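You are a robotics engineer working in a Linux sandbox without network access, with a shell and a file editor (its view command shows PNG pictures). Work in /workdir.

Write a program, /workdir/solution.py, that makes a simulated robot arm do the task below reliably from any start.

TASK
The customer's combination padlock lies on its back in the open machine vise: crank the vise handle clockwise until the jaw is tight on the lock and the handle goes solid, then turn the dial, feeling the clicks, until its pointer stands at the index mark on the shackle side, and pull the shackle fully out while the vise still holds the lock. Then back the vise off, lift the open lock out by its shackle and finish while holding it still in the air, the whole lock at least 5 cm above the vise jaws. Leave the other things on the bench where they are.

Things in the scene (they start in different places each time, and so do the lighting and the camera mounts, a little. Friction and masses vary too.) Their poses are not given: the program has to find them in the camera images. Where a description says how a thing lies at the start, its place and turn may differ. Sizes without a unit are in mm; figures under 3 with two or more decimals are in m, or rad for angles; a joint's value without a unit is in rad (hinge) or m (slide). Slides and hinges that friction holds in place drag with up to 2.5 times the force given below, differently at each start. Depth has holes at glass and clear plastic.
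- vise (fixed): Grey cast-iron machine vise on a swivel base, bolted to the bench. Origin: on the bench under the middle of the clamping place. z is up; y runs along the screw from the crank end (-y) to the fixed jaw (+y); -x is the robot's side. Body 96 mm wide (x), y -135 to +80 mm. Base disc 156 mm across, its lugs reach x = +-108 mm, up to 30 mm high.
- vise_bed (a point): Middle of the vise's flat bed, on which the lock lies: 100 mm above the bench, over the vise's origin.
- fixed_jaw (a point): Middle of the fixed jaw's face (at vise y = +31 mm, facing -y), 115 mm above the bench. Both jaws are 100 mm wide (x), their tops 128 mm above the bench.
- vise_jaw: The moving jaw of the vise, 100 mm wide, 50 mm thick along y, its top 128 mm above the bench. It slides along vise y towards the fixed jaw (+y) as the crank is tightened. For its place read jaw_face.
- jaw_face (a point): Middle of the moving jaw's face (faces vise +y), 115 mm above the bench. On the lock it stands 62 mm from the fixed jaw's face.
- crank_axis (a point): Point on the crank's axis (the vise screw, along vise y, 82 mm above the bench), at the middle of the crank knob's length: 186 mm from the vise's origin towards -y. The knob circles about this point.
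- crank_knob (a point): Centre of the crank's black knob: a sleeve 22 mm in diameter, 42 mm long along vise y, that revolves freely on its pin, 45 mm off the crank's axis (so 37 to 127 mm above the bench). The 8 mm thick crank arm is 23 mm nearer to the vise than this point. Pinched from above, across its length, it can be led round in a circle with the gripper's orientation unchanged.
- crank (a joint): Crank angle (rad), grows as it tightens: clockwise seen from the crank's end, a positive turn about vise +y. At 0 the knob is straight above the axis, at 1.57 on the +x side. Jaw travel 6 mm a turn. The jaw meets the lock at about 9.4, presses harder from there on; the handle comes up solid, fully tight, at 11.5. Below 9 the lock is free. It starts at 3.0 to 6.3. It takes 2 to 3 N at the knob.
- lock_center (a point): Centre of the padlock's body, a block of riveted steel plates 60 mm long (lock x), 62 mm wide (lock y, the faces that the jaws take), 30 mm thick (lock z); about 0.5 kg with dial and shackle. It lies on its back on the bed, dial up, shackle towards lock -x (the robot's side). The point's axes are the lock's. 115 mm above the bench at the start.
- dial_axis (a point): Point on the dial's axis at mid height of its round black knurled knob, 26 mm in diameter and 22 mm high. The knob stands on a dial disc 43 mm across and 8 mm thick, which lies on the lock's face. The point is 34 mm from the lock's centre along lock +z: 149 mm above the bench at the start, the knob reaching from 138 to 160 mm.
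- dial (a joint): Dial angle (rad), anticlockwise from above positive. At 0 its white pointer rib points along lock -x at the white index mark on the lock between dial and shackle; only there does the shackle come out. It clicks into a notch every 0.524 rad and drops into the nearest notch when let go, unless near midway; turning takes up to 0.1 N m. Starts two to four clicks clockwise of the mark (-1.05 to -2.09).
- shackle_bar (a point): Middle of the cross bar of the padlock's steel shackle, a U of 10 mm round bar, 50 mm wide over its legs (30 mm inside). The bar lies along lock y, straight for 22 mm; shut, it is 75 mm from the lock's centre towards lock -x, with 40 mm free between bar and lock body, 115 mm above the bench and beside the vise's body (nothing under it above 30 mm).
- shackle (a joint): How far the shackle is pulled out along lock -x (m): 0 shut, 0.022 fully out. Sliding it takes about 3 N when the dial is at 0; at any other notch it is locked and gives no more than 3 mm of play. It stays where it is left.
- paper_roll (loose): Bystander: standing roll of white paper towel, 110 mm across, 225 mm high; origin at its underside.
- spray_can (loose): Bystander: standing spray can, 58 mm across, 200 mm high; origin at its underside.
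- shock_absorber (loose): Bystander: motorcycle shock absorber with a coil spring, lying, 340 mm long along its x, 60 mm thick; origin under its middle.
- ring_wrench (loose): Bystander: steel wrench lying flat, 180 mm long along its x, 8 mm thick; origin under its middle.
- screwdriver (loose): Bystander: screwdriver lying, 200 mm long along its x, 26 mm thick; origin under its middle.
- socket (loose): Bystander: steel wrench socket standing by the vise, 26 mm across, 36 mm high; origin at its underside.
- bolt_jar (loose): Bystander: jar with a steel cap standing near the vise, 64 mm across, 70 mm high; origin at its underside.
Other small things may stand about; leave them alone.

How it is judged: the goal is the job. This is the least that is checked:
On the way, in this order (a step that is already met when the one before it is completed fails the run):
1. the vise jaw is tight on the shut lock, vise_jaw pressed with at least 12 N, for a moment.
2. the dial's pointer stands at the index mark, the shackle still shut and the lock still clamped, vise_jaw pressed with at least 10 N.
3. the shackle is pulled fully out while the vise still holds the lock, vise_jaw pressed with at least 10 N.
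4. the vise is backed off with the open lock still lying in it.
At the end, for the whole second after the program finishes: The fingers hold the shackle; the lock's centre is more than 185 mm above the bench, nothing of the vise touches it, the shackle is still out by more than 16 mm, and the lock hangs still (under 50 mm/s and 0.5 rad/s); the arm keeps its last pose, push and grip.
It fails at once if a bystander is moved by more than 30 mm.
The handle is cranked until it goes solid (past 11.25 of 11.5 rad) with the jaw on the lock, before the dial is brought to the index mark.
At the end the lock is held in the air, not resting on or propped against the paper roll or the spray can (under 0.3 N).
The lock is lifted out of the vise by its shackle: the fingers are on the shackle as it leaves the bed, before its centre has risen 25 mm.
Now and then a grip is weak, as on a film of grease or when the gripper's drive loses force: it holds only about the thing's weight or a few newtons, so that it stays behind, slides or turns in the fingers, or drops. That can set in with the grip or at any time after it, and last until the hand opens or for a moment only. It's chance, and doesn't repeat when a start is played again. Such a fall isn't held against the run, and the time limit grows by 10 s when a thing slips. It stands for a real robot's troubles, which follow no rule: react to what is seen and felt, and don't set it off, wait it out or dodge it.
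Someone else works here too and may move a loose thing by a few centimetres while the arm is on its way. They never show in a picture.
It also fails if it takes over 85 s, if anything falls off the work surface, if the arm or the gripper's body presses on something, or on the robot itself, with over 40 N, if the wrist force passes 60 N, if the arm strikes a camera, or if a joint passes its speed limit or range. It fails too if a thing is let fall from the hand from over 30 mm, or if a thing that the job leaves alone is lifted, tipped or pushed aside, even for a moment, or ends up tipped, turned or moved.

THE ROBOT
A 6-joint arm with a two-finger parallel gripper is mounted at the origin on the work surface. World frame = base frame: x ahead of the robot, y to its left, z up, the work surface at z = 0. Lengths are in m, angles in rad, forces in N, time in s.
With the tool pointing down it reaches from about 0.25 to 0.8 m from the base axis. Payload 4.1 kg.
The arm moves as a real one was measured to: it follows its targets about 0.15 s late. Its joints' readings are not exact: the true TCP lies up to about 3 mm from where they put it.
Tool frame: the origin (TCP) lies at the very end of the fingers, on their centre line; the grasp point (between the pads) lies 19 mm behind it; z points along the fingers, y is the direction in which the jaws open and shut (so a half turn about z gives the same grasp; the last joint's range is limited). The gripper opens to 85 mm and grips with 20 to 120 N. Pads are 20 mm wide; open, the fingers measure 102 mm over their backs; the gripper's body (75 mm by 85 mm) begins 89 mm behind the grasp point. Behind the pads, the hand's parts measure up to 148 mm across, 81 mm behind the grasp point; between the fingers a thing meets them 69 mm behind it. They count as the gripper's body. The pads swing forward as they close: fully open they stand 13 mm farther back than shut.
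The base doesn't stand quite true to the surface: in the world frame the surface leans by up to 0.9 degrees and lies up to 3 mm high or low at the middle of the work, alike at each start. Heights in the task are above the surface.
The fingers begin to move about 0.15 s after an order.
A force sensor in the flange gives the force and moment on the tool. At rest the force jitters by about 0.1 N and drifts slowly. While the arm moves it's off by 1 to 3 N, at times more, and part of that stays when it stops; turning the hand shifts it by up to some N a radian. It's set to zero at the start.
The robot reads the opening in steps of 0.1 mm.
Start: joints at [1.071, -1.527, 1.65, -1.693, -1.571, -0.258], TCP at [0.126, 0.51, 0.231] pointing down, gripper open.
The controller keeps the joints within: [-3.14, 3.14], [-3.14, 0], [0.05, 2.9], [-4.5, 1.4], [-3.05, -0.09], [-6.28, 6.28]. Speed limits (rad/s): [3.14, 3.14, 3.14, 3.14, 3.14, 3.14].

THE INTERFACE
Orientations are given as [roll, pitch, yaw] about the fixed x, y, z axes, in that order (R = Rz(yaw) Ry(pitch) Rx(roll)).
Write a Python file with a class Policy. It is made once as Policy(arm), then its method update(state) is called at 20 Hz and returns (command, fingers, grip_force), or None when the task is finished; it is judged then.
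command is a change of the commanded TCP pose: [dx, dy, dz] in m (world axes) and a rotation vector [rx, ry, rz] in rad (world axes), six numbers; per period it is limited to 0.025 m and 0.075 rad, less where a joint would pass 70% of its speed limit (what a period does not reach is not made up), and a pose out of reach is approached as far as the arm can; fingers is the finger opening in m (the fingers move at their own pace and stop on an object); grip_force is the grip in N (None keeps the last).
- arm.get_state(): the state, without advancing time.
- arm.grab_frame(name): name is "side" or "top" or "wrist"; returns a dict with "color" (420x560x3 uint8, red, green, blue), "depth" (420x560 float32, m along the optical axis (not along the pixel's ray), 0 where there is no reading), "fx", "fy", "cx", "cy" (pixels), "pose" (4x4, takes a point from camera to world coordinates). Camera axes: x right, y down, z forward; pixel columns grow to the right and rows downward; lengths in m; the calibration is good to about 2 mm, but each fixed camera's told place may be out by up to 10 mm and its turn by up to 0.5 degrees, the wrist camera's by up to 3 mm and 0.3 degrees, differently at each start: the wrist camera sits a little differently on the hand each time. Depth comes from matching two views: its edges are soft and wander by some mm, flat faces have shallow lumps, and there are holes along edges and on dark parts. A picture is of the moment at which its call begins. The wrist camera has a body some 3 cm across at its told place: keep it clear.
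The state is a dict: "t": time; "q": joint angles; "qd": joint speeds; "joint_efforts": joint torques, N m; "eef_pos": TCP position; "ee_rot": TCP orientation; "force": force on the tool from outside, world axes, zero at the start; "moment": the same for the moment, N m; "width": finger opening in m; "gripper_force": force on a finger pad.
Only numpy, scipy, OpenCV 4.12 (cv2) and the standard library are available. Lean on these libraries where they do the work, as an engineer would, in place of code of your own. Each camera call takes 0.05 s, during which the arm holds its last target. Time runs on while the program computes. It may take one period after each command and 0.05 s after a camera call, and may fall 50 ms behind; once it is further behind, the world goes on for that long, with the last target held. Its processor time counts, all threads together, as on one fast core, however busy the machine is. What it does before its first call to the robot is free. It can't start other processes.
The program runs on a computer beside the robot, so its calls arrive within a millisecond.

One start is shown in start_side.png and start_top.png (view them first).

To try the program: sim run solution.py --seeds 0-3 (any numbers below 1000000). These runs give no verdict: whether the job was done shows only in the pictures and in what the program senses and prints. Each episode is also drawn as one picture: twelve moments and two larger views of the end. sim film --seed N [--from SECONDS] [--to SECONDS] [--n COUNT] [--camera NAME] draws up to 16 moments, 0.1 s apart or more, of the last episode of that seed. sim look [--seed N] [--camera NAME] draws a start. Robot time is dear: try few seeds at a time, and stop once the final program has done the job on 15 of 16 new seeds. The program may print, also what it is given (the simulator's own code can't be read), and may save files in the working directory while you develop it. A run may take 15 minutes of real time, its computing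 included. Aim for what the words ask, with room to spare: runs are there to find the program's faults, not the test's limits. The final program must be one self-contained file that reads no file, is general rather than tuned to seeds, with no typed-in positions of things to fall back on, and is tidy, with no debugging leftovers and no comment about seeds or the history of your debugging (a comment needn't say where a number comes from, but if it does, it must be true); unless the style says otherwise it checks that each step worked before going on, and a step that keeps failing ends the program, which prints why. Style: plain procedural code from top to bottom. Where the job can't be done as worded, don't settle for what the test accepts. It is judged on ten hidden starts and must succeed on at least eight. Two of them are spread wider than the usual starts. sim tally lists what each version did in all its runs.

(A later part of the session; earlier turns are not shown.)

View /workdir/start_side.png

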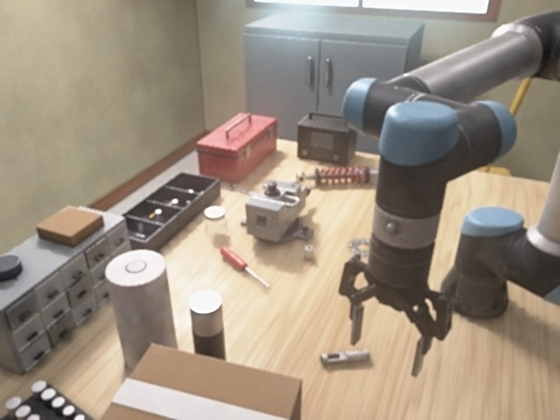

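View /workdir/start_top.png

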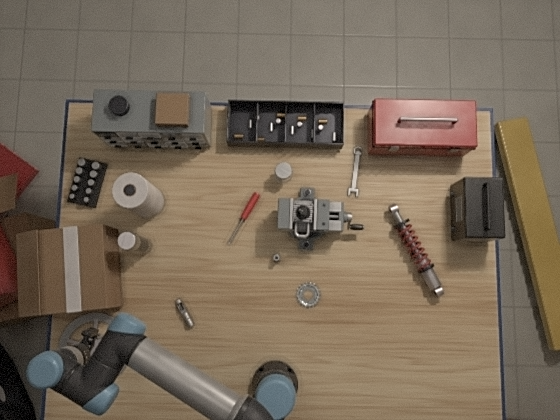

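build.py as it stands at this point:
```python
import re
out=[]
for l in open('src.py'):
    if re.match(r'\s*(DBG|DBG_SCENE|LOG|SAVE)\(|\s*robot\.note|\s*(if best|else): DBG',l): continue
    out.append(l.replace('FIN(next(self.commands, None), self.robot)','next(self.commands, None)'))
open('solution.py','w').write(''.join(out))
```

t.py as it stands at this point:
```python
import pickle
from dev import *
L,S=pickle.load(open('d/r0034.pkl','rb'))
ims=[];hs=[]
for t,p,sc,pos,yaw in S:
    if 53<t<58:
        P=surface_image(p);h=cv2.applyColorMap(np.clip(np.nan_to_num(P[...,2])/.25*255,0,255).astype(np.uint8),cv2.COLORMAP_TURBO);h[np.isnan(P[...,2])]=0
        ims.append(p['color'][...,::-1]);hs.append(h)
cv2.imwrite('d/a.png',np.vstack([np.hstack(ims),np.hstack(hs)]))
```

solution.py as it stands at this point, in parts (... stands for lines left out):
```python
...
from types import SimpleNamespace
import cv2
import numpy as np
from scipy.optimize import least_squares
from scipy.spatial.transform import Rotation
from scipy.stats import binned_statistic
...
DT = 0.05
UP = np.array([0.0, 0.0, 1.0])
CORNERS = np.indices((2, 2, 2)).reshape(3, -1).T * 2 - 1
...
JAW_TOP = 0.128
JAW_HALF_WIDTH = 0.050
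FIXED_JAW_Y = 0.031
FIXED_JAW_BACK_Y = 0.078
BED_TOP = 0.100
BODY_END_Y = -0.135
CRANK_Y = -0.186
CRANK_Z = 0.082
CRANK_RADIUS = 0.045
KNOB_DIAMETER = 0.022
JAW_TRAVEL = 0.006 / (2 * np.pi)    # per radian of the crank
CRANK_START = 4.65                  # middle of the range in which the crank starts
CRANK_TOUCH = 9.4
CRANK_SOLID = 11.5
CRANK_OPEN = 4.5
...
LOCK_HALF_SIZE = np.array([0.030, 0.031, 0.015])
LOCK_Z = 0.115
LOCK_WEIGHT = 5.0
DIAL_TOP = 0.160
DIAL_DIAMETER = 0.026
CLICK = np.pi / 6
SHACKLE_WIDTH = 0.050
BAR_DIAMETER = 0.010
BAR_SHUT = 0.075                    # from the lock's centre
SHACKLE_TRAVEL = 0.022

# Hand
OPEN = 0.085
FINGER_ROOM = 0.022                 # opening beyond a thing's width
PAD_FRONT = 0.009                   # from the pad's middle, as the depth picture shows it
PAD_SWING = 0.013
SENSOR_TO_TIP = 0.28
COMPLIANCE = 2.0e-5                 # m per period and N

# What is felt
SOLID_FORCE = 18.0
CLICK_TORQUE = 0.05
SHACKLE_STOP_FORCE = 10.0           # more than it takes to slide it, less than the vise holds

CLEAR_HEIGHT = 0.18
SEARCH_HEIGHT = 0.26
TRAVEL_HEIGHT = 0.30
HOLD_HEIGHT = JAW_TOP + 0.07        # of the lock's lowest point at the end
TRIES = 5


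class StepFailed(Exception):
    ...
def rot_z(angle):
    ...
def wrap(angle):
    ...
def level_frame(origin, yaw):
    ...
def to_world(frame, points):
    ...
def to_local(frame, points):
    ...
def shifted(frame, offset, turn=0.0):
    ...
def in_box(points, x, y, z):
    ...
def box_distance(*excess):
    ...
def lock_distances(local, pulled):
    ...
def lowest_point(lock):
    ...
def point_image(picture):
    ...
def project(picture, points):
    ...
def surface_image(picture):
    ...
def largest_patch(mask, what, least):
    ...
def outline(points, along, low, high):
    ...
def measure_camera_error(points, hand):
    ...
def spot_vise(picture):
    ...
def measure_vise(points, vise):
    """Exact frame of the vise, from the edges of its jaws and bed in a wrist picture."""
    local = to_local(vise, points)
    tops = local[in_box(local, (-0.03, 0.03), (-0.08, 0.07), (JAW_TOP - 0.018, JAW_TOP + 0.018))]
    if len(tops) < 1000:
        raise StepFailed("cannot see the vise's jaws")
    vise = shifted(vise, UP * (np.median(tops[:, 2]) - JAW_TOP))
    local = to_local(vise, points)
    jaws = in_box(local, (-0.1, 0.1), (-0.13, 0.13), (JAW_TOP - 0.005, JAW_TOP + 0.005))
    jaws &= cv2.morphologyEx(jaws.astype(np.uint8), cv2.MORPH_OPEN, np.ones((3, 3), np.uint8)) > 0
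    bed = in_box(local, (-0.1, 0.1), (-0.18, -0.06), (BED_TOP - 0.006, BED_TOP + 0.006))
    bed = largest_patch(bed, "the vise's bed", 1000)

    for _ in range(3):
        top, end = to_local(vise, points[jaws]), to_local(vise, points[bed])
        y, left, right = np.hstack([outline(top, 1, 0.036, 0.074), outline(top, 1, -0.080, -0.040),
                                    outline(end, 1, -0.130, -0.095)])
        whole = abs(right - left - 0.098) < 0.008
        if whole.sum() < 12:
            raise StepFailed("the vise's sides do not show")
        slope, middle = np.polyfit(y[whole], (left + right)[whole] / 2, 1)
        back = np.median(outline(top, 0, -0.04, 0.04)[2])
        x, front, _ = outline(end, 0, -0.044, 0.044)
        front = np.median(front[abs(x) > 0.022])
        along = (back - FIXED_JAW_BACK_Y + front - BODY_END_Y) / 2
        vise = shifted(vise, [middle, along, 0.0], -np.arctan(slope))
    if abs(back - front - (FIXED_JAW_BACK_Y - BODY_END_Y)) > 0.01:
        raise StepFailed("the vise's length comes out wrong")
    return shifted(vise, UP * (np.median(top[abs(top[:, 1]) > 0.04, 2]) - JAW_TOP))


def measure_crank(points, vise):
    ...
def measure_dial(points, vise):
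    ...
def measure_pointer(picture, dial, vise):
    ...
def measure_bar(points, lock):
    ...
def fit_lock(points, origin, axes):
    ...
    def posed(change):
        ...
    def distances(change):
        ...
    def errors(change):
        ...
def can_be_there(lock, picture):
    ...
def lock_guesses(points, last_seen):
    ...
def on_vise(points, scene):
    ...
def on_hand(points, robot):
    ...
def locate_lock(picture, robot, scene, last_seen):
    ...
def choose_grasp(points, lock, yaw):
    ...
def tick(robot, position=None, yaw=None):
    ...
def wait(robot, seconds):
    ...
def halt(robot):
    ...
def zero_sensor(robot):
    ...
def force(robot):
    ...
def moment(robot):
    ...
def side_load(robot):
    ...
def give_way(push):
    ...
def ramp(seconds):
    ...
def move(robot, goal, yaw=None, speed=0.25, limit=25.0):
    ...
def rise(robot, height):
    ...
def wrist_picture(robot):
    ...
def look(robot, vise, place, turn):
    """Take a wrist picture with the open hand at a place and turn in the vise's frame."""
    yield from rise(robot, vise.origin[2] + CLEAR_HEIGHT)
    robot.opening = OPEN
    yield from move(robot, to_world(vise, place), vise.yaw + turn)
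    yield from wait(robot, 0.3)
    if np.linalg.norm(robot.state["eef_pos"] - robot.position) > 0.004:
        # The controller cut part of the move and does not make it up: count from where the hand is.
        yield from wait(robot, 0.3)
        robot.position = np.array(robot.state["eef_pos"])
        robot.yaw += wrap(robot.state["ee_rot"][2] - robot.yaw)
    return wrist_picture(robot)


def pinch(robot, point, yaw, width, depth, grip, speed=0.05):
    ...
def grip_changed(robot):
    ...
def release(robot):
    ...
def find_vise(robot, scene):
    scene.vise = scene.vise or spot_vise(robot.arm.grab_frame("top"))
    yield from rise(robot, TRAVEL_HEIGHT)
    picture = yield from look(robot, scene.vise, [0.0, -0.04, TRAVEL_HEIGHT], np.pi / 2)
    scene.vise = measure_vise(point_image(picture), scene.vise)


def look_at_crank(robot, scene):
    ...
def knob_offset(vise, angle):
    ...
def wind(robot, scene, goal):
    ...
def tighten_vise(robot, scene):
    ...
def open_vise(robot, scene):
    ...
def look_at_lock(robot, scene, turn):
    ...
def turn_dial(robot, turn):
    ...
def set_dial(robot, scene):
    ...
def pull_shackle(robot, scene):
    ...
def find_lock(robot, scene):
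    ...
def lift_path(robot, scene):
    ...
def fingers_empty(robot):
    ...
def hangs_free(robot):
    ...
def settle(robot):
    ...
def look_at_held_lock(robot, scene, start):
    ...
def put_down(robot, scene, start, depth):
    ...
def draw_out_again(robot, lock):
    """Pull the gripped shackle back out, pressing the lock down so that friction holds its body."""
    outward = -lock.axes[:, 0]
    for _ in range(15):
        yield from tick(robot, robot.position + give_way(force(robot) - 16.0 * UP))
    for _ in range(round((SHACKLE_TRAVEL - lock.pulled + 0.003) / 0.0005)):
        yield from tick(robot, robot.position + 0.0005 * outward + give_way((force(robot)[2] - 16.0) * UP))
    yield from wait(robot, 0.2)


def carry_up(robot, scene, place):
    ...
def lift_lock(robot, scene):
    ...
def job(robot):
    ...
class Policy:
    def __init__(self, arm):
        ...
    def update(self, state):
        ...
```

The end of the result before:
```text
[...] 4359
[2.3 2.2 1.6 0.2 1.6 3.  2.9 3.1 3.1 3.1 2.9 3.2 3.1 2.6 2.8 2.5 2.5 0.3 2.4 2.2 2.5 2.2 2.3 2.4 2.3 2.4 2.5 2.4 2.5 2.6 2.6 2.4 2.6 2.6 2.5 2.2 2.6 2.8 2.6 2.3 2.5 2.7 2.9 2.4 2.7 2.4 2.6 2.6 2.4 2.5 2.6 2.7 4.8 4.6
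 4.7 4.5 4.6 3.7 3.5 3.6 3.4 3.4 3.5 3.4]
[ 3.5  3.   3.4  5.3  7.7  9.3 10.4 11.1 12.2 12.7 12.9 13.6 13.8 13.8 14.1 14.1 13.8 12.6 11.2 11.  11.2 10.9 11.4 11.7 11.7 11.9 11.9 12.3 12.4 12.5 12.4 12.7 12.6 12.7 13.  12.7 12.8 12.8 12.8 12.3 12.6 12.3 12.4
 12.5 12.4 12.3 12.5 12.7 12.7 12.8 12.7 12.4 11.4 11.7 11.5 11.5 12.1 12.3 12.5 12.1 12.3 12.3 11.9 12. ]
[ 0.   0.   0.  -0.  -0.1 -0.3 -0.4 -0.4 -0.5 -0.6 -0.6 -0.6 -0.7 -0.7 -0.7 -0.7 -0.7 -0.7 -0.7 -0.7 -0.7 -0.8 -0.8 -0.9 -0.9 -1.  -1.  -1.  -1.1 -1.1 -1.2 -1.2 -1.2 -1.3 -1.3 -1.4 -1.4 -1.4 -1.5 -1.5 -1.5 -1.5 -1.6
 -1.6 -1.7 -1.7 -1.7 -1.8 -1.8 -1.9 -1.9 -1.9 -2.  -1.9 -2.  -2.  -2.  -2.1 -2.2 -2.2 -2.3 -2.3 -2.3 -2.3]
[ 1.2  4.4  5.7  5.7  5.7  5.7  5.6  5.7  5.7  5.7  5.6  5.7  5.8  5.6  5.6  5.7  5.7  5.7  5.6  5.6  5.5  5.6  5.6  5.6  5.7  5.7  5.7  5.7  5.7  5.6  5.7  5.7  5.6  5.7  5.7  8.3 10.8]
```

```bash
cd /workdir; python3 - <<'E'
s=open('src.py').read()
s=s.replace("force(robot) - 16.0 * UP","force(robot) - HOLD_DOWN_FORCE * UP").replace("(force(robot)[2] - 16.0)","(force(robot)[2] - HOLD_DOWN_FORCE)")
s=s.replace("less than the vise holds\n","less than the vise holds\nHOLD_DOWN_FORCE = 30.0\n")
open('src.py','w').write(s)
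E
python3 build.py; mk(){ (cat src.py dbg.py; echo "HH=$2;WW=$3;NN=$4;GG=$5"; cat fault.py) > $1; }
mk f1.py 0.065 0.0497 999 120; sim run f1.py --seeds 12 > d/f1.txt;  head -2 d/f1.txt; sed -n '/thing/,$p' d/f1.txt; grep -n -E "DBG|LOG|SAVE|FIN\(|note" solution.py; sim run solution.py --seeds 100-103
```

```text
seed 12: ran (69.66 s, 0.26 s of it while the program computed)
  peaks (forces smoothed over 0.04 s; joint_speed as a share of its limit): {'wrist_N': 26.91, 'joint_speed': 0.56}
        thing 5593 0.9646 [-0.0058  0.0015  0.1149] [ 0.0225 -0.0043  0.0184] 0.0193
        grasp [-0.058  0.     0.   ] 1 0.019 0
        gripped 47.3417 0.0485 0.0427 125.122 [-0.0001  0.0001  0.001 ]
        thing 16500 1.0 [-0.0067 -0.0005  0.1238] [0.0331 1.2526 0.0306] 0.019
        held 49.4417 True 0.0903 [-2.126  -0.0779  3.4004] [-2.3458 -0.3147  0.    ] 0.0496 3.107 [0.0352 0.0077 0.0841]
        thing 16229 0.9734 [-0.0066 -0.0009  0.1239] [0.0588 1.2518 0.0629] 0.0269
        laid [-0.0115 -0.0003  0.0907] [-2.0627 -0.6742  0.7298]
    53.1 s, lift_lock, try 1: the lock slipped in the fingers or caught on something
        thing 5764 0.9934 [-0.0073 -0.0005  0.1149] [0.0174 0.001  0.008 ] 0.0167
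        grasp [-0.058  0.     0.   ] 1 0.019 0
        gripped 58.6917 0.0485 0.0427 124.9828 [-0.0001  0.      0.001 ]
    60.5 s, lift_lock, try 2: the shackle had slid in and was drawn out again
        thing 5813 0.9935 [-0.0104  0.0002  0.1149] [0.0108 0.004  0.0208] 0.0206
        grasp [-0.058  0.     0.   ] 1 0.019 0
        gripped 66.0583 0.0485 0.0427 125.0557 [-0.      0.      0.0011]
        thing 32830 1.0 [ 0.0424 -0.0005  0.2104] [0.005  0.0262 0.0246] 0.0198
        held 68.3083 True 0.1945 [-0.0888 -0.0158 -6.3402] [-0.8935 -0.2552  0.    ] 0.0427 124.1903 [0.0516 0.0142 0.0986]
    The lock is held still 66 mm above the jaws, its shackle 20 mm out.
    68.3 s, lift_lock: done
    log id 3356
seed 12 drawn, picture: /workdir/pics/film_27_12.png
1 run
seed 100: ran (54.87 s, 0.47 s of it while the program computed)
  peaks (forces smoothed over 0.04 s; joint_speed as a share of its limit): {'wrist_N': 19.5, 'joint_speed': 0.57}
  printed:
    3.7 s, find_vise: done
    16.3 s, tighten_vise: done
    26.1 s, set_dial: done
    33.5 s, pull_shackle: done
    45.0 s, open_vise: done
    The lock is held still 65 mm above the jaws, its shackle 22 mm out.
    53.5 s, lift_lock: done
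seed 101: ran (54.72 s, 0.57 s of it while the program computed)
  peaks (forces smoothed over 0.04 s; joint_speed as a share of its limit): {'wrist_N': 19.46, 'joint_speed': 0.57}
  printed:
    3.7 s, find_vise: done
    17.6 s, tighten_vise: done
    26.1 s, set_dial: done
    33.3 s, pull_shackle: done
    44.9 s, open_vise: done
    The lock is held still 66 mm above the jaws, its shackle 22 mm out.
    53.4 s, lift_lock: done
seed 102: ran (54.11 s, 0.61 s of it while the program computed)
  peaks (forces smoothed over 0.04 s; joint_speed as a share of its limit): {'wrist_N': 21.07, 'joint_speed': 0.53}
  printed:
    3.9 s, find_vise: done
    15.4 s, tighten_vise: done
    25.3 s, set_dial: done
    32.6 s, pull_shackle: done
    44.2 s, open_vise: done
    The lock is held still 66 mm above the jaws, its shackle 22 mm out.
    52.8 s, lift_lock: done
seed 103: ran (55.56 s, 0.56 s of it while the program computed)
  peaks (forces smoothed over 0.04 s; joint_speed as a share of its limit): {'wrist_N': 20.39, 'joint_speed': 0.57}
  printed:
    3.4 s, find_vise: done
    17.1 s, tighten_vise: done
    26.9 s, set_dial: done
    34.2 s, pull_shackle: done
    45.7 s, open_vise: done
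    The lock is held still 67 mm above the jaws, its shackle 21 mm out.
    54.2 s, lift_lock: done
seed 100 drawn, picture: /workdir/pics/film_31_100.png
seed 101 drawn, picture: /workdir/pics/film_31_101.png
seed 102 drawn, picture: /workdir/pics/film_31_102.png
seed 103 drawn, picture: /workdir/pics/film_31_103.png
4 run
```

```bash
cd /workdir; wc -l solution.py; awk 'length>120' solution.py; sed -n '/^# -* lifting/,$p' solution.py; for c in $(grep -oE "^[A-Z_]+ =" solution.py | tr -d ' ='); do n=$(grep -cw $c solution.py); [ $n -lt 2 ] && echo unused $c; done; for c in $(grep -oP "^def \K\w+" solution.py); do n=$(grep -cw $c solution.py); [ $n -lt 2 ] && echo unused $c; done
```

View /workdir/pics/film_31_103.png

```text
850 solution.py
# ---------------------------------------------------------------- lifting

def find_lock(robot, scene):
    """Look for the loose lock over the vise and then to either side; give the points seen."""
    yield from rise(robot, scene.vise.origin[2] + SEARCH_HEIGHT)
    for x in (-0.02, -0.15, 0.15):
        picture = yield from look(robot, scene.vise, [x, 0.0, SEARCH_HEIGHT + 0.01], 0.0)
        lock = locate_lock(picture, robot, scene, scene.lock)
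        if lock:
            scene.lock = lock
            return surface_image(picture)
    raise StepFailed("cannot find the lock")


def lift_path(robot, scene):
    """Up midway between the jaws and, once clear of them, over the bed, which would catch the lock."""
    vise, start = scene.vise, robot.position
    height = vise.origin[2] + HOLD_HEIGHT - lowest_point(scene.lock)
    x, y, _ = to_local(vise, start)
    over_bed = np.clip(np.clip(x, -0.015, 0.015) - x, -0.055, 0.055)
    midway = np.clip(-JAW_TRAVEL * (CRANK_TOUCH - scene.crank) / 2 - y, -0.003, 0.003)
    lifted = height * ramp(1.0 + 8.0 * height)
    return start + np.c_[np.interp(lifted, [height - 0.055, height], [0.0, over_bed]),
                         np.interp(lifted, [0.0, 0.006], [0.0, midway]), lifted] @ vise.axes.T


def fingers_empty(robot):
    return robot.state["width"] < max(robot.held_width - 0.02, 0.0005)


def hangs_free(robot):
    """Whether the lock's whole weight is on the fingers, with nothing pushing on it from the side."""
    return (not fingers_empty(robot) and force(robot)[2] < -0.6 * LOCK_WEIGHT
            and np.linalg.norm(side_load(robot)) < 2.5)


def settle(robot):
    """Wait until the load on the hand is steady; False if it stays restless."""
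    moments = []
    for _ in range(60):
        yield from tick(robot)
        moments.append(moment(robot))
        if len(moments) > 8 and np.ptp(moments[-5:], axis=0).max() < 0.03:
            return True
    return False


def look_at_held_lock(robot, scene, start):
    """The lock's pose in the hand that gripped it at `start`, or None."""
    carried = SimpleNamespace(origin=scene.lock.origin + robot.position - start, axes=scene.lock.axes)
    return None if fingers_empty(robot) else locate_lock(wrist_picture(robot), robot, scene, carried)


def put_down(robot, scene, start, depth):
    """Lower the lock until it rests on something; if it then leans on its far end, lay it on its back.

    Pressing straight down on a leaning lock would push the shackle in, and letting go would tumble it.
    """
    while hangs_free(robot) and robot.position[2] > start[2]:
        yield from tick(robot, robot.position - 0.0015 * UP)
    yield from halt(robot)
    lock = look_at_held_lock(robot, scene, start)
    if lock is None or lock.axes[2, 0] > -0.4 or lock.axes[2, 2] < 0.1:
        return
    robot.grip = 20.0 if robot.state["gripper_force"] > 30.0 else robot.grip
    heel = to_world(lock, LOCK_HALF_SIZE * [1, 0, -1])
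    lever = robot.position + depth * UP - heel
    angles = np.arange(0.0, np.arcsin(-lock.axes[2, 0]), 0.025)
    tips = heel + Rotation.from_rotvec(np.outer(-angles, lock.axes[:, 1])).apply(lever) - depth * UP
    tips[:, 2] = np.maximum(tips[:, 2], start[2])
    # Laid down too near the bed's edge it would tip off, so it is slid back in.
    overhang = 0.015 - to_local(scene.vise, heel)[0]
    tips = np.vstack([tips, tips[-1] + np.outer(np.arange(0.0, overhang, 0.002), scene.vise.axes[:, 0])])
    over_jaws = in_box(to_local(scene.vise, tips), (-0.063, 0.063), (-0.1, 0.1), (0.0, JAW_TOP + 0.002))
    for tip, blocked in zip(tips, over_jaws):
        if blocked or np.linalg.norm(force(robot)) > 20.0:
            break
        yield from tick(robot, tip)
    yield from wait(robot, 0.2)


def draw_out_again(robot, lock):
    """Pull the gripped shackle back out, pressing the lock down so that friction holds its body."""
    outward = -lock.axes[:, 0]
    for _ in range(15):
        yield from tick(robot, robot.position + give_way(force(robot) - HOLD_DOWN_FORCE * UP))
    for _ in range(round((SHACKLE_TRAVEL - lock.pulled + 0.003) / 0.0005)):
        yield from tick(robot, robot.position + 0.0005 * outward + give_way((force(robot)[2] - HOLD_DOWN_FORCE) * UP))
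    yield from wait(robot, 0.2)


def carry_up(robot, scene, place):
    """Lift the gripped lock, stopping at once if it catches or slips."""
    start = robot.position
    # The lock sticks out from the fingers; if its moment fades, it has turned or slid in them.
    expected = np.cross(scene.lock.origin - place, -LOCK_WEIGHT * UP)
    sticks_out = np.linalg.norm(expected) > 0.15
    slipping = 0
    for point in lift_path(robot, scene):
        yield from tick(robot, point)
        airborne = robot.state["eef_pos"][2] - start[2] > 0.006
        sagging = airborne and sticks_out and moment(robot) @ expected < 0.4 * expected @ expected
        slipping = slipping + 1 if sagging or grip_changed(robot) else 0
        if slipping > 1 or np.linalg.norm(force(robot)) > 25.0:
            yield from halt(robot)
            return


def lift_lock(robot, scene):
    points = yield from find_lock(robot, scene)
    lock = scene.lock
    place, yaw, width, depth = choose_grasp(points, lock, robot.yaw)
    yield from pinch(robot, place, yaw, width, depth, grip=120.0, speed=0.035)
    if lock.pulled < SHACKLE_TRAVEL - 0.005 and abs(lock.axes[2, 0]) < 0.3:
        yield from draw_out_again(robot, lock)
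        raise StepFailed("the shackle had slid in and was drawn out again")

    start, bench = robot.position, scene.vise.origin[2]
    yield from carry_up(robot, scene, place)
    for _ in range(3):
        steady = yield from settle(robot)
        held = look_at_held_lock(robot, scene, start)
        # Unseen, the lock is taken to hang straight down from the fingers.
        lowest = lowest_point(held) if held else robot.position[2] - 0.11
        above_vise = held and lowest > bench + JAW_TOP + 0.01
        airborne = above_vise or (hangs_free(robot) and (not held or lowest > lowest_point(lock) + 0.006))
        if not airborne or robot.state["gripper_force"] < robot.grip / 2:
            break
        if steady and lowest > bench + HOLD_HEIGHT - 0.012:
            shackle = f"its shackle {1000 * held.pulled:.0f} mm out" if held else "its shackle not seen"
            print(f"The lock is held still {1000 * (lowest - bench - JAW_TOP):.0f} mm above the jaws, {shackle}.")
            return
        yield from rise(robot, robot.position[2] + bench + HOLD_HEIGHT - lowest)
    yield from put_down(robot, scene, start, depth)
    raise StepFailed("the lock slipped in the fingers or caught on something")


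# ---------------------------------------------------------------- the job

def job(robot):
    scene = SimpleNamespace(vise=None, lock=None, crank=CRANK_START, crank_axis=None)
    for step in (find_vise, tighten_vise, set_dial, pull_shackle, open_vise, lift_lock):
        for attempt in range(1, TRIES + 1):
            try:
                yield from step(robot, scene)
                print(f"{robot.state['t']:.1f} s, {step.__name__}: done")
                break
            except StepFailed as trouble:
                print(f"{robot.state['t']:.1f} s, {step.__name__}, try {attempt}: {trouble}")
                yield from release(robot)
        else:
            print(f"Giving up: {step.__name__} keeps failing.")
            return


class Policy:
    def __init__(self, arm):
        state = arm.get_state()
        self.robot = SimpleNamespace(
            arm=arm, state=state, position=np.array(state["eef_pos"]), yaw=state["ee_rot"][2],
            opening=OPEN, grip=20.0, holding=False, held_width=0.0,
            force_zero=np.zeros(3), moment_zero=np.zeros(3), camera_error=None)
        self.commands = job(self.robot)

    def update(self, state):
        self.robot.state = state
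        return next(self.commands, None)
```

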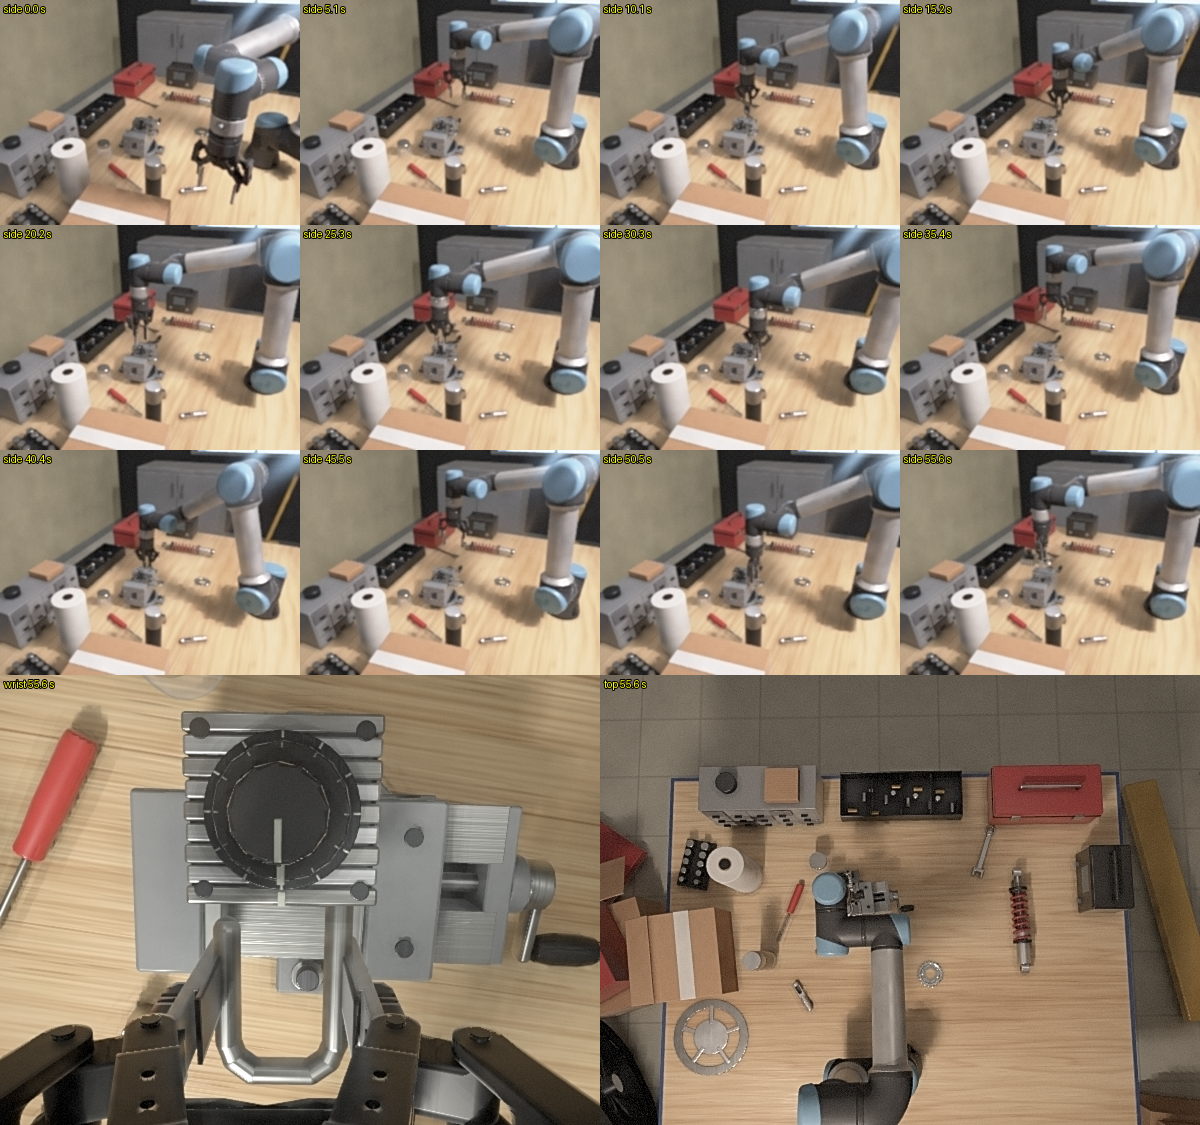

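```bash
cd /workdir; python3 - <<'E'
s=open('src.py').read()
def rep(a,b):
    global s
    assert s.count(a)==1,a
    s=s.replace(a,b)
rep('''            shackle = f"its shackle {1000 * held.pulled:.0f} mm out" if held else "its shackle not seen"
            print(f"The lock is held still {1000 * (lowest - bench - JAW_TOP):.0f} mm above the jaws, {shackle}.")
''','''            print(f"The lock is held still {1000 * (lowest - bench - JAW_TOP):.0f} mm above the jaws.")
            scene.lock = held or lock
''')
rep('''keeps failing.")
            return
''','''keeps failing.")
            return
    if scene.lock.pulled < SHACKLE_STILL_OUT:
        print("Failed: the shackle has slid back in and cannot be drawn out in the air.")
    else:
        print(f"Finished, with the shackle last seen {1000 * scene.lock.pulled:.0f} mm out.")
''')
rep("SHACKLE_TRAVEL = 0.022\n","SHACKLE_TRAVEL = 0.022\nSHACKLE_STILL_OUT = 0.017\n")
rep("lock.pulled < SHACKLE_TRAVEL - 0.005 and","lock.pulled < SHACKLE_STILL_OUT and")
open('src.py','w').write(s)
E
python3 build.py; sim run solution.py --seeds 200-207 | grep -v -E ": done|printed|drawn,"
```

```text
seed 200: ran (54.4 s, 0.4 s of it while the program computed)
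  peaks (forces smoothed over 0.04 s; joint_speed as a share of its limit): {'wrist_N': 19.58, 'joint_speed': 0.63}
    The lock is held still 67 mm above the jaws.
    Finished, with the shackle last seen 21 mm out.
seed 201: ran (51.86 s, 0.36 s of it while the program computed)
  peaks (forces smoothed over 0.04 s; joint_speed as a share of its limit): {'wrist_N': 18.81, 'joint_speed': 0.51}
    The lock is held still 67 mm above the jaws.
    Finished, with the shackle last seen 21 mm out.
seed 202: ran (53.99 s, 0.54 s of it while the program computed)
  peaks (forces smoothed over 0.04 s; joint_speed as a share of its limit): {'wrist_N': 19.17, 'joint_speed': 0.5}
    The lock is held still 67 mm above the jaws.
    Finished, with the shackle last seen 22 mm out.
seed 203: ran (52.33 s, 0.33 s of it while the program computed)
  peaks (forces smoothed over 0.04 s; joint_speed as a share of its limit): {'wrist_N': 19.98, 'joint_speed': 0.54}
    The lock is held still 68 mm above the jaws.
    Finished, with the shackle last seen 21 mm out.
seed 204: ran (53.86 s, 0.26 s of it while the program computed)
  peaks (forces smoothed over 0.04 s; joint_speed as a share of its limit): {'wrist_N': 20.08, 'joint_speed': 0.57}
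    The lock is held still 66 mm above the jaws.
    Finished, with the shackle last seen 20 mm out.
seed 205: ran (52.98 s, 0.17 s of it while the program computed)
  peaks (forces smoothed over 0.04 s; joint_speed as a share of its limit): {'wrist_N': 20.9, 'joint_speed': 0.61}
    The lock is held still 68 mm above the jaws.
    Finished, with the shackle last seen 22 mm out.
seed 206: ran (52.76 s, 0.16 s of it while the program computed)
  peaks (forces smoothed over 0.04 s; joint_speed as a share of its limit): {'wrist_N': 18.72, 'joint_speed': 0.52}
    The lock is held still 66 mm above the jaws.
    Finished, with the shackle last seen 22 mm out.
seed 207: ran (6.77 s, 0.47 s of it while the program computed)
  peaks (forces smoothed over 0.04 s; joint_speed as a share of its limit): {'wrist_N': 1.26, 'joint_speed': 0.36}
    3.4 s, find_vise, try 1: the vise's length comes out wrong
    3.9 s, find_vise, try 2: the vise's length comes out wrong
    4.4 s, find_vise, try 3: the vise's length comes out wrong
    4.9 s, find_vise, try 4: the vise's length comes out wrong
    5.4 s, find_vise, try 5: the vise's length comes out wrong
    Giving up: find_vise keeps failing.
8 run
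```

```bash
cd /workdir; cat src.py dbg.py > dev.py; sim run dev.py --seeds 207 | tee d/o.txt; id=$(grep -oP "log id \K\d+" d/o.txt); cat > t.py <<E
import pickle
from dev import *
L,S=pickle.load(open('d/r$id.pkl','rb'))
p=S[0][1];P=point_image(p);h=cv2.applyColorMap(np.clip(np.nan_to_num(P[...,2])/.17*255,0,255).astype(np.uint8),cv2.COLORMAP_TURBO);h[np.isnan(P[...,2])]=0
cv2.imwrite('d/a.png',np.hstack([p['color'][...,::-1],h]))
E
python3 t.py
```

View /workdir/d/a.png

```text
seed 207: ran (52.73 s, 0.28 s of it while the program computed)
  peaks (forces smoothed over 0.04 s; joint_speed as a share of its limit): {'wrist_N': 23.18, 'joint_speed': 0.58}
  printed:
        spot 0.0273 [0.479 0.159 0.   ] 0.0873 0.0066
        cam [0.0038 0.0019 0.    ]
        length 0.2315 40
    3.1 s, find_vise, try 1: the vise's length comes out wrong
        length 0.2309 40
    3.6 s, find_vise, try 2: the vise's length comes out wrong
        length 0.2119 53
        vise [0.4855 0.1599 0.0058] 0.1322
    4.2 s, find_vise: done
        knob 1330 0.0438 [-0.0001 -0.186   0.0805]
        crank 5.3 5.1945
        gripped 8.35 0.0206 0.0168 76.9572 [ 0.     -0.0002 -0.    ]
        wound 15.1 True 11.5691
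        knob 1391 0.0441 [ 0.0002 -0.186   0.0805]
        crank 16.85 11.521
    16.9 s, tighten_vise: done
        lock 18.1 [0.0028 0.0024 0.1145]
        pointer 74.0 205.0 321 30.4366 -1.9732
        bar -0.075 0.0004
        gripped 20.95 0.0242 0.0217 52.5109 [-0.0002  0.0001  0.0005]
        clicks 2 2
        lock 24.15 [0.0036 0.0016 0.1144]
        pointer 72.0 198.0 304 30.2555 0.0363
        bar -0.0747 -0.0003
    24.1 s, set_dial: done
        lock 24.65 [0.0033 0.0018 0.1144]
        pointer 72.0 197.0 346 28.7603 0.0121
        bar -0.0748 0.0
        gripped 27.6 0.0084 0.0062 40.6278 [-0.      0.0001  0.0002]
        pulled 0.0232 0.0222 True
        lock 31.25 [0.0034 0.0011 0.1144]
        pointer 73.0 200.0 341 29.214 0.0027
        bar -0.0974 0.0001
    31.2 s, pull_shackle: done
        knob 1428 0.0438 [-0.0001 -0.186   0.0805]
        crank 32.25 11.5256
        gripped 35.3 0.0206 0.0168 76.8943 [ 0.     -0.0001  0.    ]
        wound 40.95 False 4.5264
        knob 1155 0.0439 [ 0.0001 -0.186   0.0806]
        crank 42.8 4.527
    42.8 s, open_vise: done
        thing 5678 0.9399 [0.0023 0.0031 0.1149] [ 0.0239 -0.0096  0.017 ] 0.0203
        grasp [-0.0651  0.      0.    ] 1 0.019 4
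        gripped 49.05 0.0486 0.0431 125.9776 [-0.      0.0001  0.001 ]
        thing 34888 1.0 [0.0489 0.0016 0.2104] [0.0066 0.0327 0.032 ] 0.02
        held 51.3 True 0.1942 [ 0.0908  0.1886 -6.0535] [-1.1123 -0.1659  0.    ] 0.0431 125.0307 [0.0478 0.0033 0.0991]
    The lock is held still 66 mm above the jaws.
    51.3 s, lift_lock: done
    Finished, with the shackle last seen 20 mm out.
    log id 9093
seed 207 drawn, picture: /workdir/pics/film_40_207.png
1 run
```

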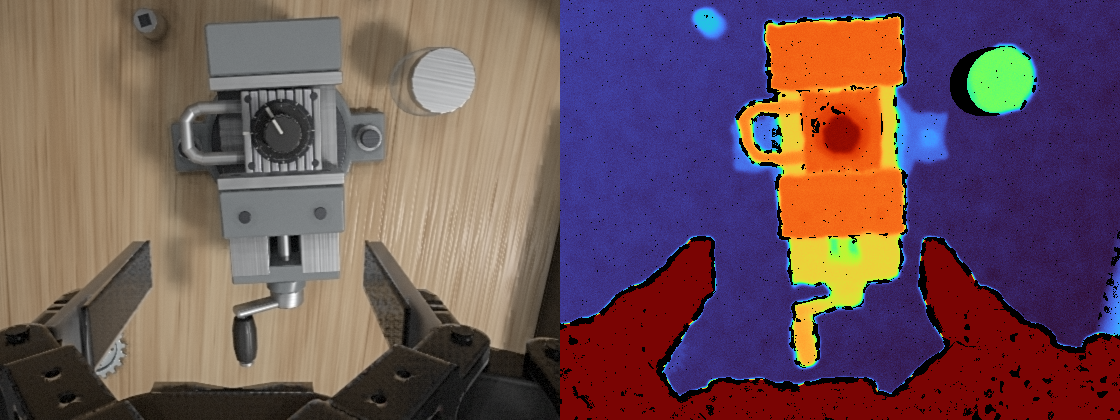

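```bash
cd /workdir; python3 - <<'E'
s=open('src.py').read()
def rep(a,b):
    global s
    assert s.count(a)==1,a
    s=s.replace(a,b)
rep('''        front = np.median(front[abs(x) > 0.022])
''','''        if x.min() > -0.03 or x.max() < 0.03:
            raise StepFailed("the vise's end does not show")
        # The crank's arm may pass for part of the bed, but only on one side of the screw.
        front = max(np.median(front[x < -0.022]), np.median(front[x > 0.022]))
''')
rep("[0.0, -0.04, TRAVEL_HEIGHT]","[0.0, -0.025, TRAVEL_HEIGHT]")
rep('''    """Take a wrist picture with the open hand at a place and turn in the vise's frame."""
''','''    """Take a wrist picture with the open hand at a place and turn in the vise's frame.

    Each retry of a step looks from a slightly different place.
    """
''')
rep("move(robot, to_world(vise, place), vise.yaw + turn)","move(robot, to_world(vise, place + robot.retries * RETRY_SHIFT), vise.yaw + turn)")
rep("TRIES = 5\n","TRIES = 5\nRETRY_SHIFT = np.array([0.004, 0.0, 0.008])\n")
rep('''            try:
                yield from step''','''            robot.retries = attempt - 1
            try:
                yield from step''')
rep("camera_error=None)","camera_error=None, retries=0)")
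open('src.py','w').write(s)
E
cat src.py dbg.py > dev.py; python3 build.py; cat > t.py <<'E'
import pickle,glob,dev
from dev import *
rng=np.random.default_rng(0)
for f in sorted(glob.glob('d/r*.pkl')):
    L,S=pickle.load(open(f,'rb'))
    if not S or not isinstance(S[-1][2],dict): continue
    v=S[-1][2]['vise'];out=[]
    for t,p,*_ in S:
        if t>4.3: break
        P=point_image(p)
        for k in range(4):
            ln=[];dev.DBG=lambda *a: ln.append(a[1])
            g=shifted(v,np.r_[rng.uniform(-.02,.02,2),rng.uniform(-.008,.008)],rng.uniform(-.08,.08))
            try: m=measure_vise(P,g);out.append(np.r_[1000*to_local(v,m.origin),np.degrees(m.yaw-v.yaw),1000*ln[0]])
            except StepFailed as e: print(f,t,e)
    out=np.array(out);print(f,len(out),out.min(0).round(1),out.max(0).round(1))
E
python3 t.py
```

```text
d/r0034.pkl 4.0583 the vise's end does not show
d/r0034.pkl 3 [  0.   -0.   -0.   -0.  207.9] [  0.    0.    0.    0.  207.9]
d/r0217.pkl 4 [ -0.    0.3  -0.   -0.  209.5] [  0.    0.3   0.    0.  209.8]
d/r3052.pkl 3.5417 the vise's end does not show
d/r3052.pkl 3 [  0.    0.5   0.    0.  209.7] [  0.    0.5   0.    0.  209.8]
d/r3356.pkl 3.1417 the vise's end does not show
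d/r3356.pkl 3 [ -0.   -0.   -0.   -0.  209.2] [  0.    0.3   0.   -0.  210. ]
d/r4359.pkl 4 [  0.    0.3   0.    0.  210. ] [  0.    0.3   0.    0.  210.1]
d/r4966.pkl 3.9167 the vise's end does not show
d/r4966.pkl 3 [  0.    0.4   0.   -0.  209.7] [  0.    0.5   0.   -0.  209.7]
d/r6083.pkl 4.1333 the vise's end does not show
d/r6083.pkl 3 [ -0.1   0.3   0.   -0.  209.8] [ -0.1   0.3   0.   -0.  209.8]
d/r6331.pkl 4 [ -0.    0.4   0.    0.  211.6] [ -0.    0.4   0.    0.  211.6]
d/r6584.pkl 4 [ -0.1   0.3  -0.   -0.  209.3] [ -0.    0.3   0.    0.  209.6]
d/r7065.pkl 4 [  0.    0.1  -0.   -0.  210.6] [  0.    0.2   0.   -0.  210.8]
d/r7358.pkl 3.5833 the vise's end does not show
d/r7358.pkl 3.5833 the vise's end does not show
d/r7358.pkl 2 [ -0.    0.   -0.    0.  210.1] [ -0.    0.1  -0.    0.  210.3]
d/r7669.pkl 4 [  0.1  -0.1  -0.   -0.1 207.6] [  0.1   0.6   0.    0.  209.3]
d/r8824.pkl 3.475 the vise's end does not show
d/r8824.pkl 3 [  0.    0.2  -0.   -0.  209.5] [  0.    0.2   0.    0.  209.5]
d/r9093.pkl 3.15 the vise's end does not show
d/r9093.pkl 3.15 the vise's end does not show
d/r9093.pkl 4.15 the vise's end does not show
d/r9093.pkl 4.15 the vise's end does not show
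d/r9093.pkl 4.15 the vise's end does not show
d/r9093.pkl 7 [ -0.1   1.   -0.1  -0.  208.2] [  0.2   2.   -0.    0.  209.9]
d/r9241.pkl 3.2 the vise's end does not show
d/r9241.pkl 3 [ -0.   -0.   -0.   -0.  209.3] [  0.1   0.    0.    0.  209.4]
```

```bash
cd /workdir; python3 - <<'E'
s=open('src.py').read()
a='''    bed = largest_patch(bed, "the vise's bed", 1000)
'''
assert s.count(a)==1
s=s.replace(a,a+'''    back = np.percentile(local[jaws, 1], 99)
    vise = shifted(vise, [np.median(local[jaws, 0]), back - FIXED_JAW_BACK_Y, 0.0])
''')
open('src.py','w').write(s)
E
cat src.py dbg.py > dev.py; python3 build.py; sed -i 's/range(4)/range(12)/; s/-.02,.02,2/-.028,.028,2/' t.py; python3 t.py
```

```text
d/r0034.pkl 12 [ -0.   -0.   -0.   -0.  207.8] [  0.    0.    0.    0.  208.1]
d/r0217.pkl 12 [ -0.    0.1  -0.   -0.  209.5] [  0.    0.4   0.    0.  210.2]
d/r3052.pkl 12 [ -0.   -0.   -0.   -0.  209.7] [  0.    0.5   0.    0.  211. ]
d/r3356.pkl 12 [ -0.   -0.   -0.   -0.  209.2] [  0.    0.3   0.    0.  210.1]
d/r4359.pkl 12 [  0.    0.3  -0.   -0.  210. ] [  0.    0.4   0.    0.  210.1]
d/r4966.pkl 12 [  0.    0.4  -0.   -0.  209.7] [  0.1   0.5   0.    0.  210. ]
d/r6083.pkl 12 [ -0.1   0.2  -0.   -0.  209.7] [  0.    0.4   0.    0.  210.6]
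d/r6331.pkl 12 [ -0.    0.4  -0.    0.  211.4] [ -0.    0.5   0.    0.  211.6]
d/r6584.pkl 12 [ -0.1   0.3  -0.   -0.  209.3] [ -0.    0.4   0.    0.  209.6]
d/r7065.pkl 12 [ -0.    0.1  -0.   -0.  210.6] [  0.    0.2   0.   -0.  210.8]
d/r7358.pkl 12 [ -0.    0.   -0.   -0.  209.8] [ -0.    0.2   0.    0.  210.4]
d/r7669.pkl 12 [  0.   -0.1  -0.   -0.1 208. ] [  0.1   0.6   0.   -0.  209.3]
d/r8824.pkl 12 [ -0.1   0.2  -0.   -0.  209.5] [  0.    0.3   0.    0.  209.7]
d/r9093.pkl 36 [ -0.1   0.8  -0.1  -0.  208.2] [  0.2   2.   -0.    0.1 210.5]
d/r9241.pkl 12 [ -0.1  -0.1  -0.   -0.1 209.3] [  0.1   0.    0.    0.  209.6]
```

```bash
cd /workdir; sim run solution.py --seeds 207 | grep -v -E ": done|printed|drawn,"; sim run solution.py --seeds 300-307 | grep -v -E ": done|printed|drawn,"
```

```text
seed 207: ran (51.78 s, 0.23 s of it while the program computed)
  peaks (forces smoothed over 0.04 s; joint_speed as a share of its limit): {'wrist_N': 20.49, 'joint_speed': 0.58}
    The lock is held still 66 mm above the jaws.
    Finished, with the shackle last seen 21 mm out.
1 run
seed 300: ran (53.93 s, 0.23 s of it while the program computed)
  peaks (forces smoothed over 0.04 s; joint_speed as a share of its limit): {'wrist_N': 20.17, 'joint_speed': 0.6}
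    The lock is held still 66 mm above the jaws.
    Finished, with the shackle last seen 22 mm out.
seed 301: ran (55.03 s, 0.28 s of it while the program computed)
  peaks (forces smoothed over 0.04 s; joint_speed as a share of its limit): {'wrist_N': 21.27, 'joint_speed': 0.5}
    The lock is held still 66 mm above the jaws.
    Finished, with the shackle last seen 21 mm out.
seed 302: ran (51.95 s, 0.3 s of it while the program computed)
  peaks (forces smoothed over 0.04 s; joint_speed as a share of its limit): {'wrist_N': 19.02, 'joint_speed': 0.54}
    The lock is held still 66 mm above the jaws.
    Finished, with the shackle last seen 21 mm out.
seed 303: ran (56.15 s, 0.25 s of it while the program computed)
  peaks (forces smoothed over 0.04 s; joint_speed as a share of its limit): {'wrist_N': 21.58, 'joint_speed': 0.63}
    The lock is held still 65 mm above the jaws.
    Finished, with the shackle last seen 21 mm out.
seed 304: ran (55.98 s, 0.33 s of it while the program computed)
  peaks (forces smoothed over 0.04 s; joint_speed as a share of its limit): {'wrist_N': 20.65, 'joint_speed': 0.55}
    The lock is held still 68 mm above the jaws.
    Finished, with the shackle last seen 20 mm out.
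seed 305: ran (53.63 s, 0.33 s of it while the program computed)
  peaks (forces smoothed over 0.04 s; joint_speed as a share of its limit): {'wrist_N': 18.77, 'joint_speed': 0.51}
    The lock is held still 66 mm above the jaws.
    Finished, with the shackle last seen 21 mm out.
seed 306: ran (55.46 s, 0.16 s of it while the program computed)
  peaks (forces smoothed over 0.04 s; joint_speed as a share of its limit): {'wrist_N': 19.42, 'joint_speed': 0.5}
    The lock is held still 67 mm above the jaws.
    Finished, with the shackle last seen 22 mm out.
seed 307: ran (53.39 s, 0.19 s of it while the program computed)
  peaks (forces smoothed over 0.04 s; joint_speed as a share of its limit): {'wrist_N': 20.04, 'joint_speed': 0.5}
    The lock is held still 67 mm above the jaws.
    Finished, with the shackle last seen 22 mm out.
8 run
```

```bash
cd /workdir; sim run solution.py --seeds 308-315 | grep -v -E ": done|printed|drawn,"; sim tally; python3 - <<'E'
import glob,cv2,numpy as np
t=[cv2.resize(cv2.imread(sorted(glob.glob('/workdir/pics/film_*_%d.png'%s))[-1])[675:,:600],(400,300)) for s in range(300,316)]
cv2.imwrite('/workdir/d/a.png',np.vstack([np.hstack(t[i:i+4]) for i in range(0,16,4)]))
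E
grep -n -E "DBG|LOG|SAVE|FIN\(|note|seed|pickle" solution.py
```

View /workdir/d/a.png

```text
seed 308: ran (52.99 s, 0.34 s of it while the program computed)
  peaks (forces smoothed over 0.04 s; joint_speed as a share of its limit): {'wrist_N': 19.23, 'joint_speed': 0.55}
    The lock is held still 66 mm above the jaws.
    Finished, with the shackle last seen 19 mm out.
seed 309: ran (53.85 s, 0.35 s of it while the program computed)
  peaks (forces smoothed over 0.04 s; joint_speed as a share of its limit): {'wrist_N': 20.66, 'joint_speed': 0.54}
    The lock is held still 66 mm above the jaws.
    Finished, with the shackle last seen 21 mm out.
seed 310: ran (53.8 s, 0.35 s of it while the program computed)
  peaks (forces smoothed over 0.04 s; joint_speed as a share of its limit): {'wrist_N': 20.13, 'joint_speed': 0.61}
    The lock is held still 65 mm above the jaws.
    Finished, with the shackle last seen 21 mm out.
seed 311: ran (52.8 s, 0.6 s of it while the program computed)
  peaks (forces smoothed over 0.04 s; joint_speed as a share of its limit): {'wrist_N': 20.7, 'joint_speed': 0.59}
    The lock is held still 65 mm above the jaws.
    Finished, with the shackle last seen 21 mm out.
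seed 312: ran (52.01 s, 0.26 s of it while the program computed)
  peaks (forces smoothed over 0.04 s; joint_speed as a share of its limit): {'wrist_N': 19.58, 'joint_speed': 0.6}
    The lock is held still 67 mm above the jaws.
    Finished, with the shackle last seen 22 mm out.
seed 313: ran (55.43 s, 0.48 s of it while the program computed)
  peaks (forces smoothed over 0.04 s; joint_speed as a share of its limit): {'wrist_N': 19.08, 'joint_speed': 0.59}
    The lock is held still 65 mm above the jaws.
    Finished, with the shackle last seen 21 mm out.
seed 314: ran (53.02 s, 0.27 s of it while the program computed)
  peaks (forces smoothed over 0.04 s; joint_speed as a share of its limit): {'wrist_N': 19.27, 'joint_speed': 0.51}
    The lock is held still 67 mm above the jaws.
    Finished, with the shackle last seen 22 mm out.
seed 315: ran (55.23 s, 0.28 s of it while the program computed)
  peaks (forces smoothed over 0.04 s; joint_speed as a share of its limit): {'wrist_N': 18.37, 'joint_speed': 0.59}
    The lock is held still 66 mm above the jaws.
    Finished, with the shackle last seen 21 mm out.
8 run
versions 1-9: 19 runs
version 10, f3.py: 1 runs, on seeds 11; peak wrist force 21 N, highest fall 0 mm, largest shift of a thing to be left alone 0 mm
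version 11, f1.py: 1 runs, on seeds 12; peak wrist force 20 N, highest fall 30 mm, largest shift of a thing to be left alone 0 mm
version 12, f2.py: 1 runs, on seeds 13; peak wrist force 21 N, highest fall 0 mm, largest shift of a thing to be left alone 0 mm
version 13, f3.py: 1 runs, on seeds 14; peak wrist force 20 N, highest fall 54 mm, largest shift of a thing to be left alone 19 mm
version 14, f4.py: 1 runs, on seeds 15; peak wrist force 21 N, highest fall 0 mm, largest shift of a thing to be left alone 0 mm
version 15, f1.py: 1 runs, on seeds 12; peak wrist force 19 N, highest fall 22 mm, largest shift of a thing to be left alone 0 mm
version 16, f2.py: 1 runs, on seeds 16; peak wrist force 19 N, highest fall 0 mm, largest shift of a thing to be left alone 0 mm
version 17, f1.py: 1 runs, on seeds 12; peak wrist force 27 N, highest fall 1 mm, largest shift of a thing to be left alone 0 mm
version 18, solution.py: 4 runs, on seeds 100-103; peak wrist force 21 N, highest fall 0 mm, largest shift of a thing to be left alone 0 mm
version 19, solution.py: 8 runs, on seeds 200-207; peak wrist force 21 N, highest fall 0 mm, largest shift of a thing to be left alone 0 mm
version 20, dev.py: 1 runs, on seeds 207; peak wrist force 23 N, highest fall 0 mm, largest shift of a thing to be left alone 0 mm
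version 21, solution.py as it stands: 17 runs, on seeds 207,300-315; peak wrist force 22 N, highest fall 0 mm, largest shift of a thing to be left alone 0 mm
```

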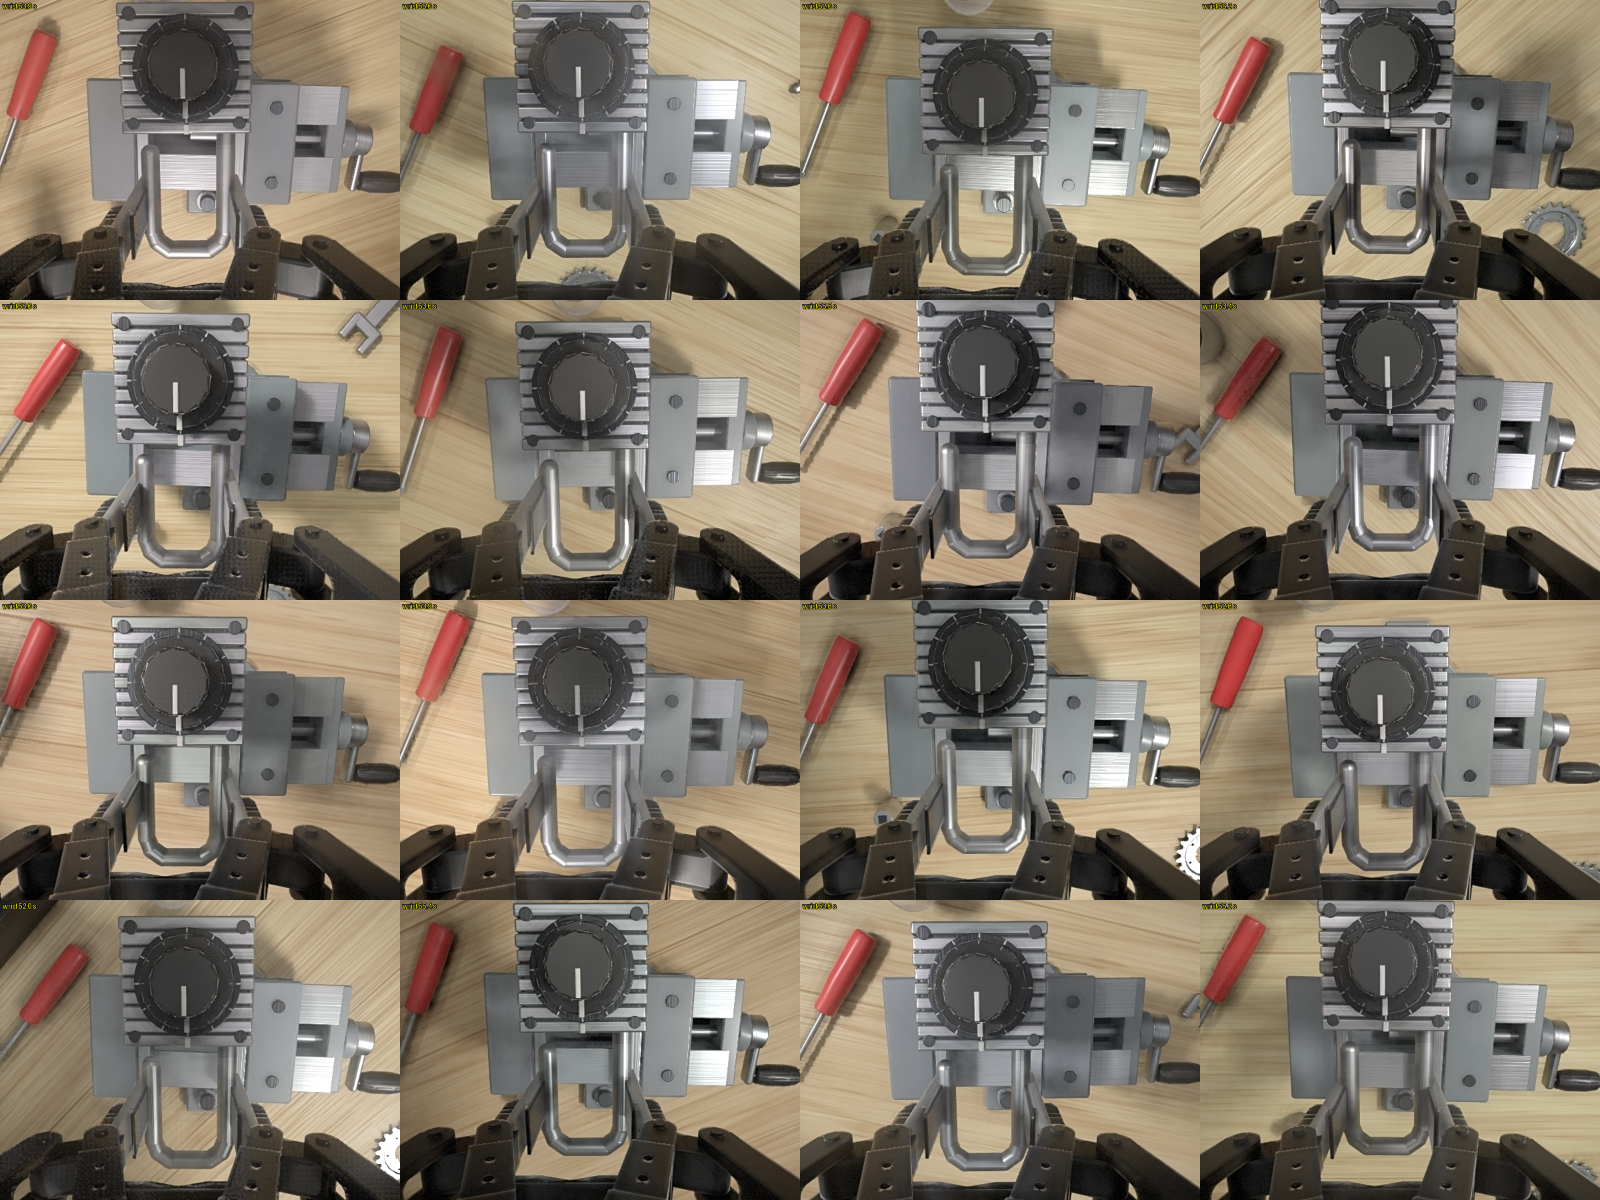

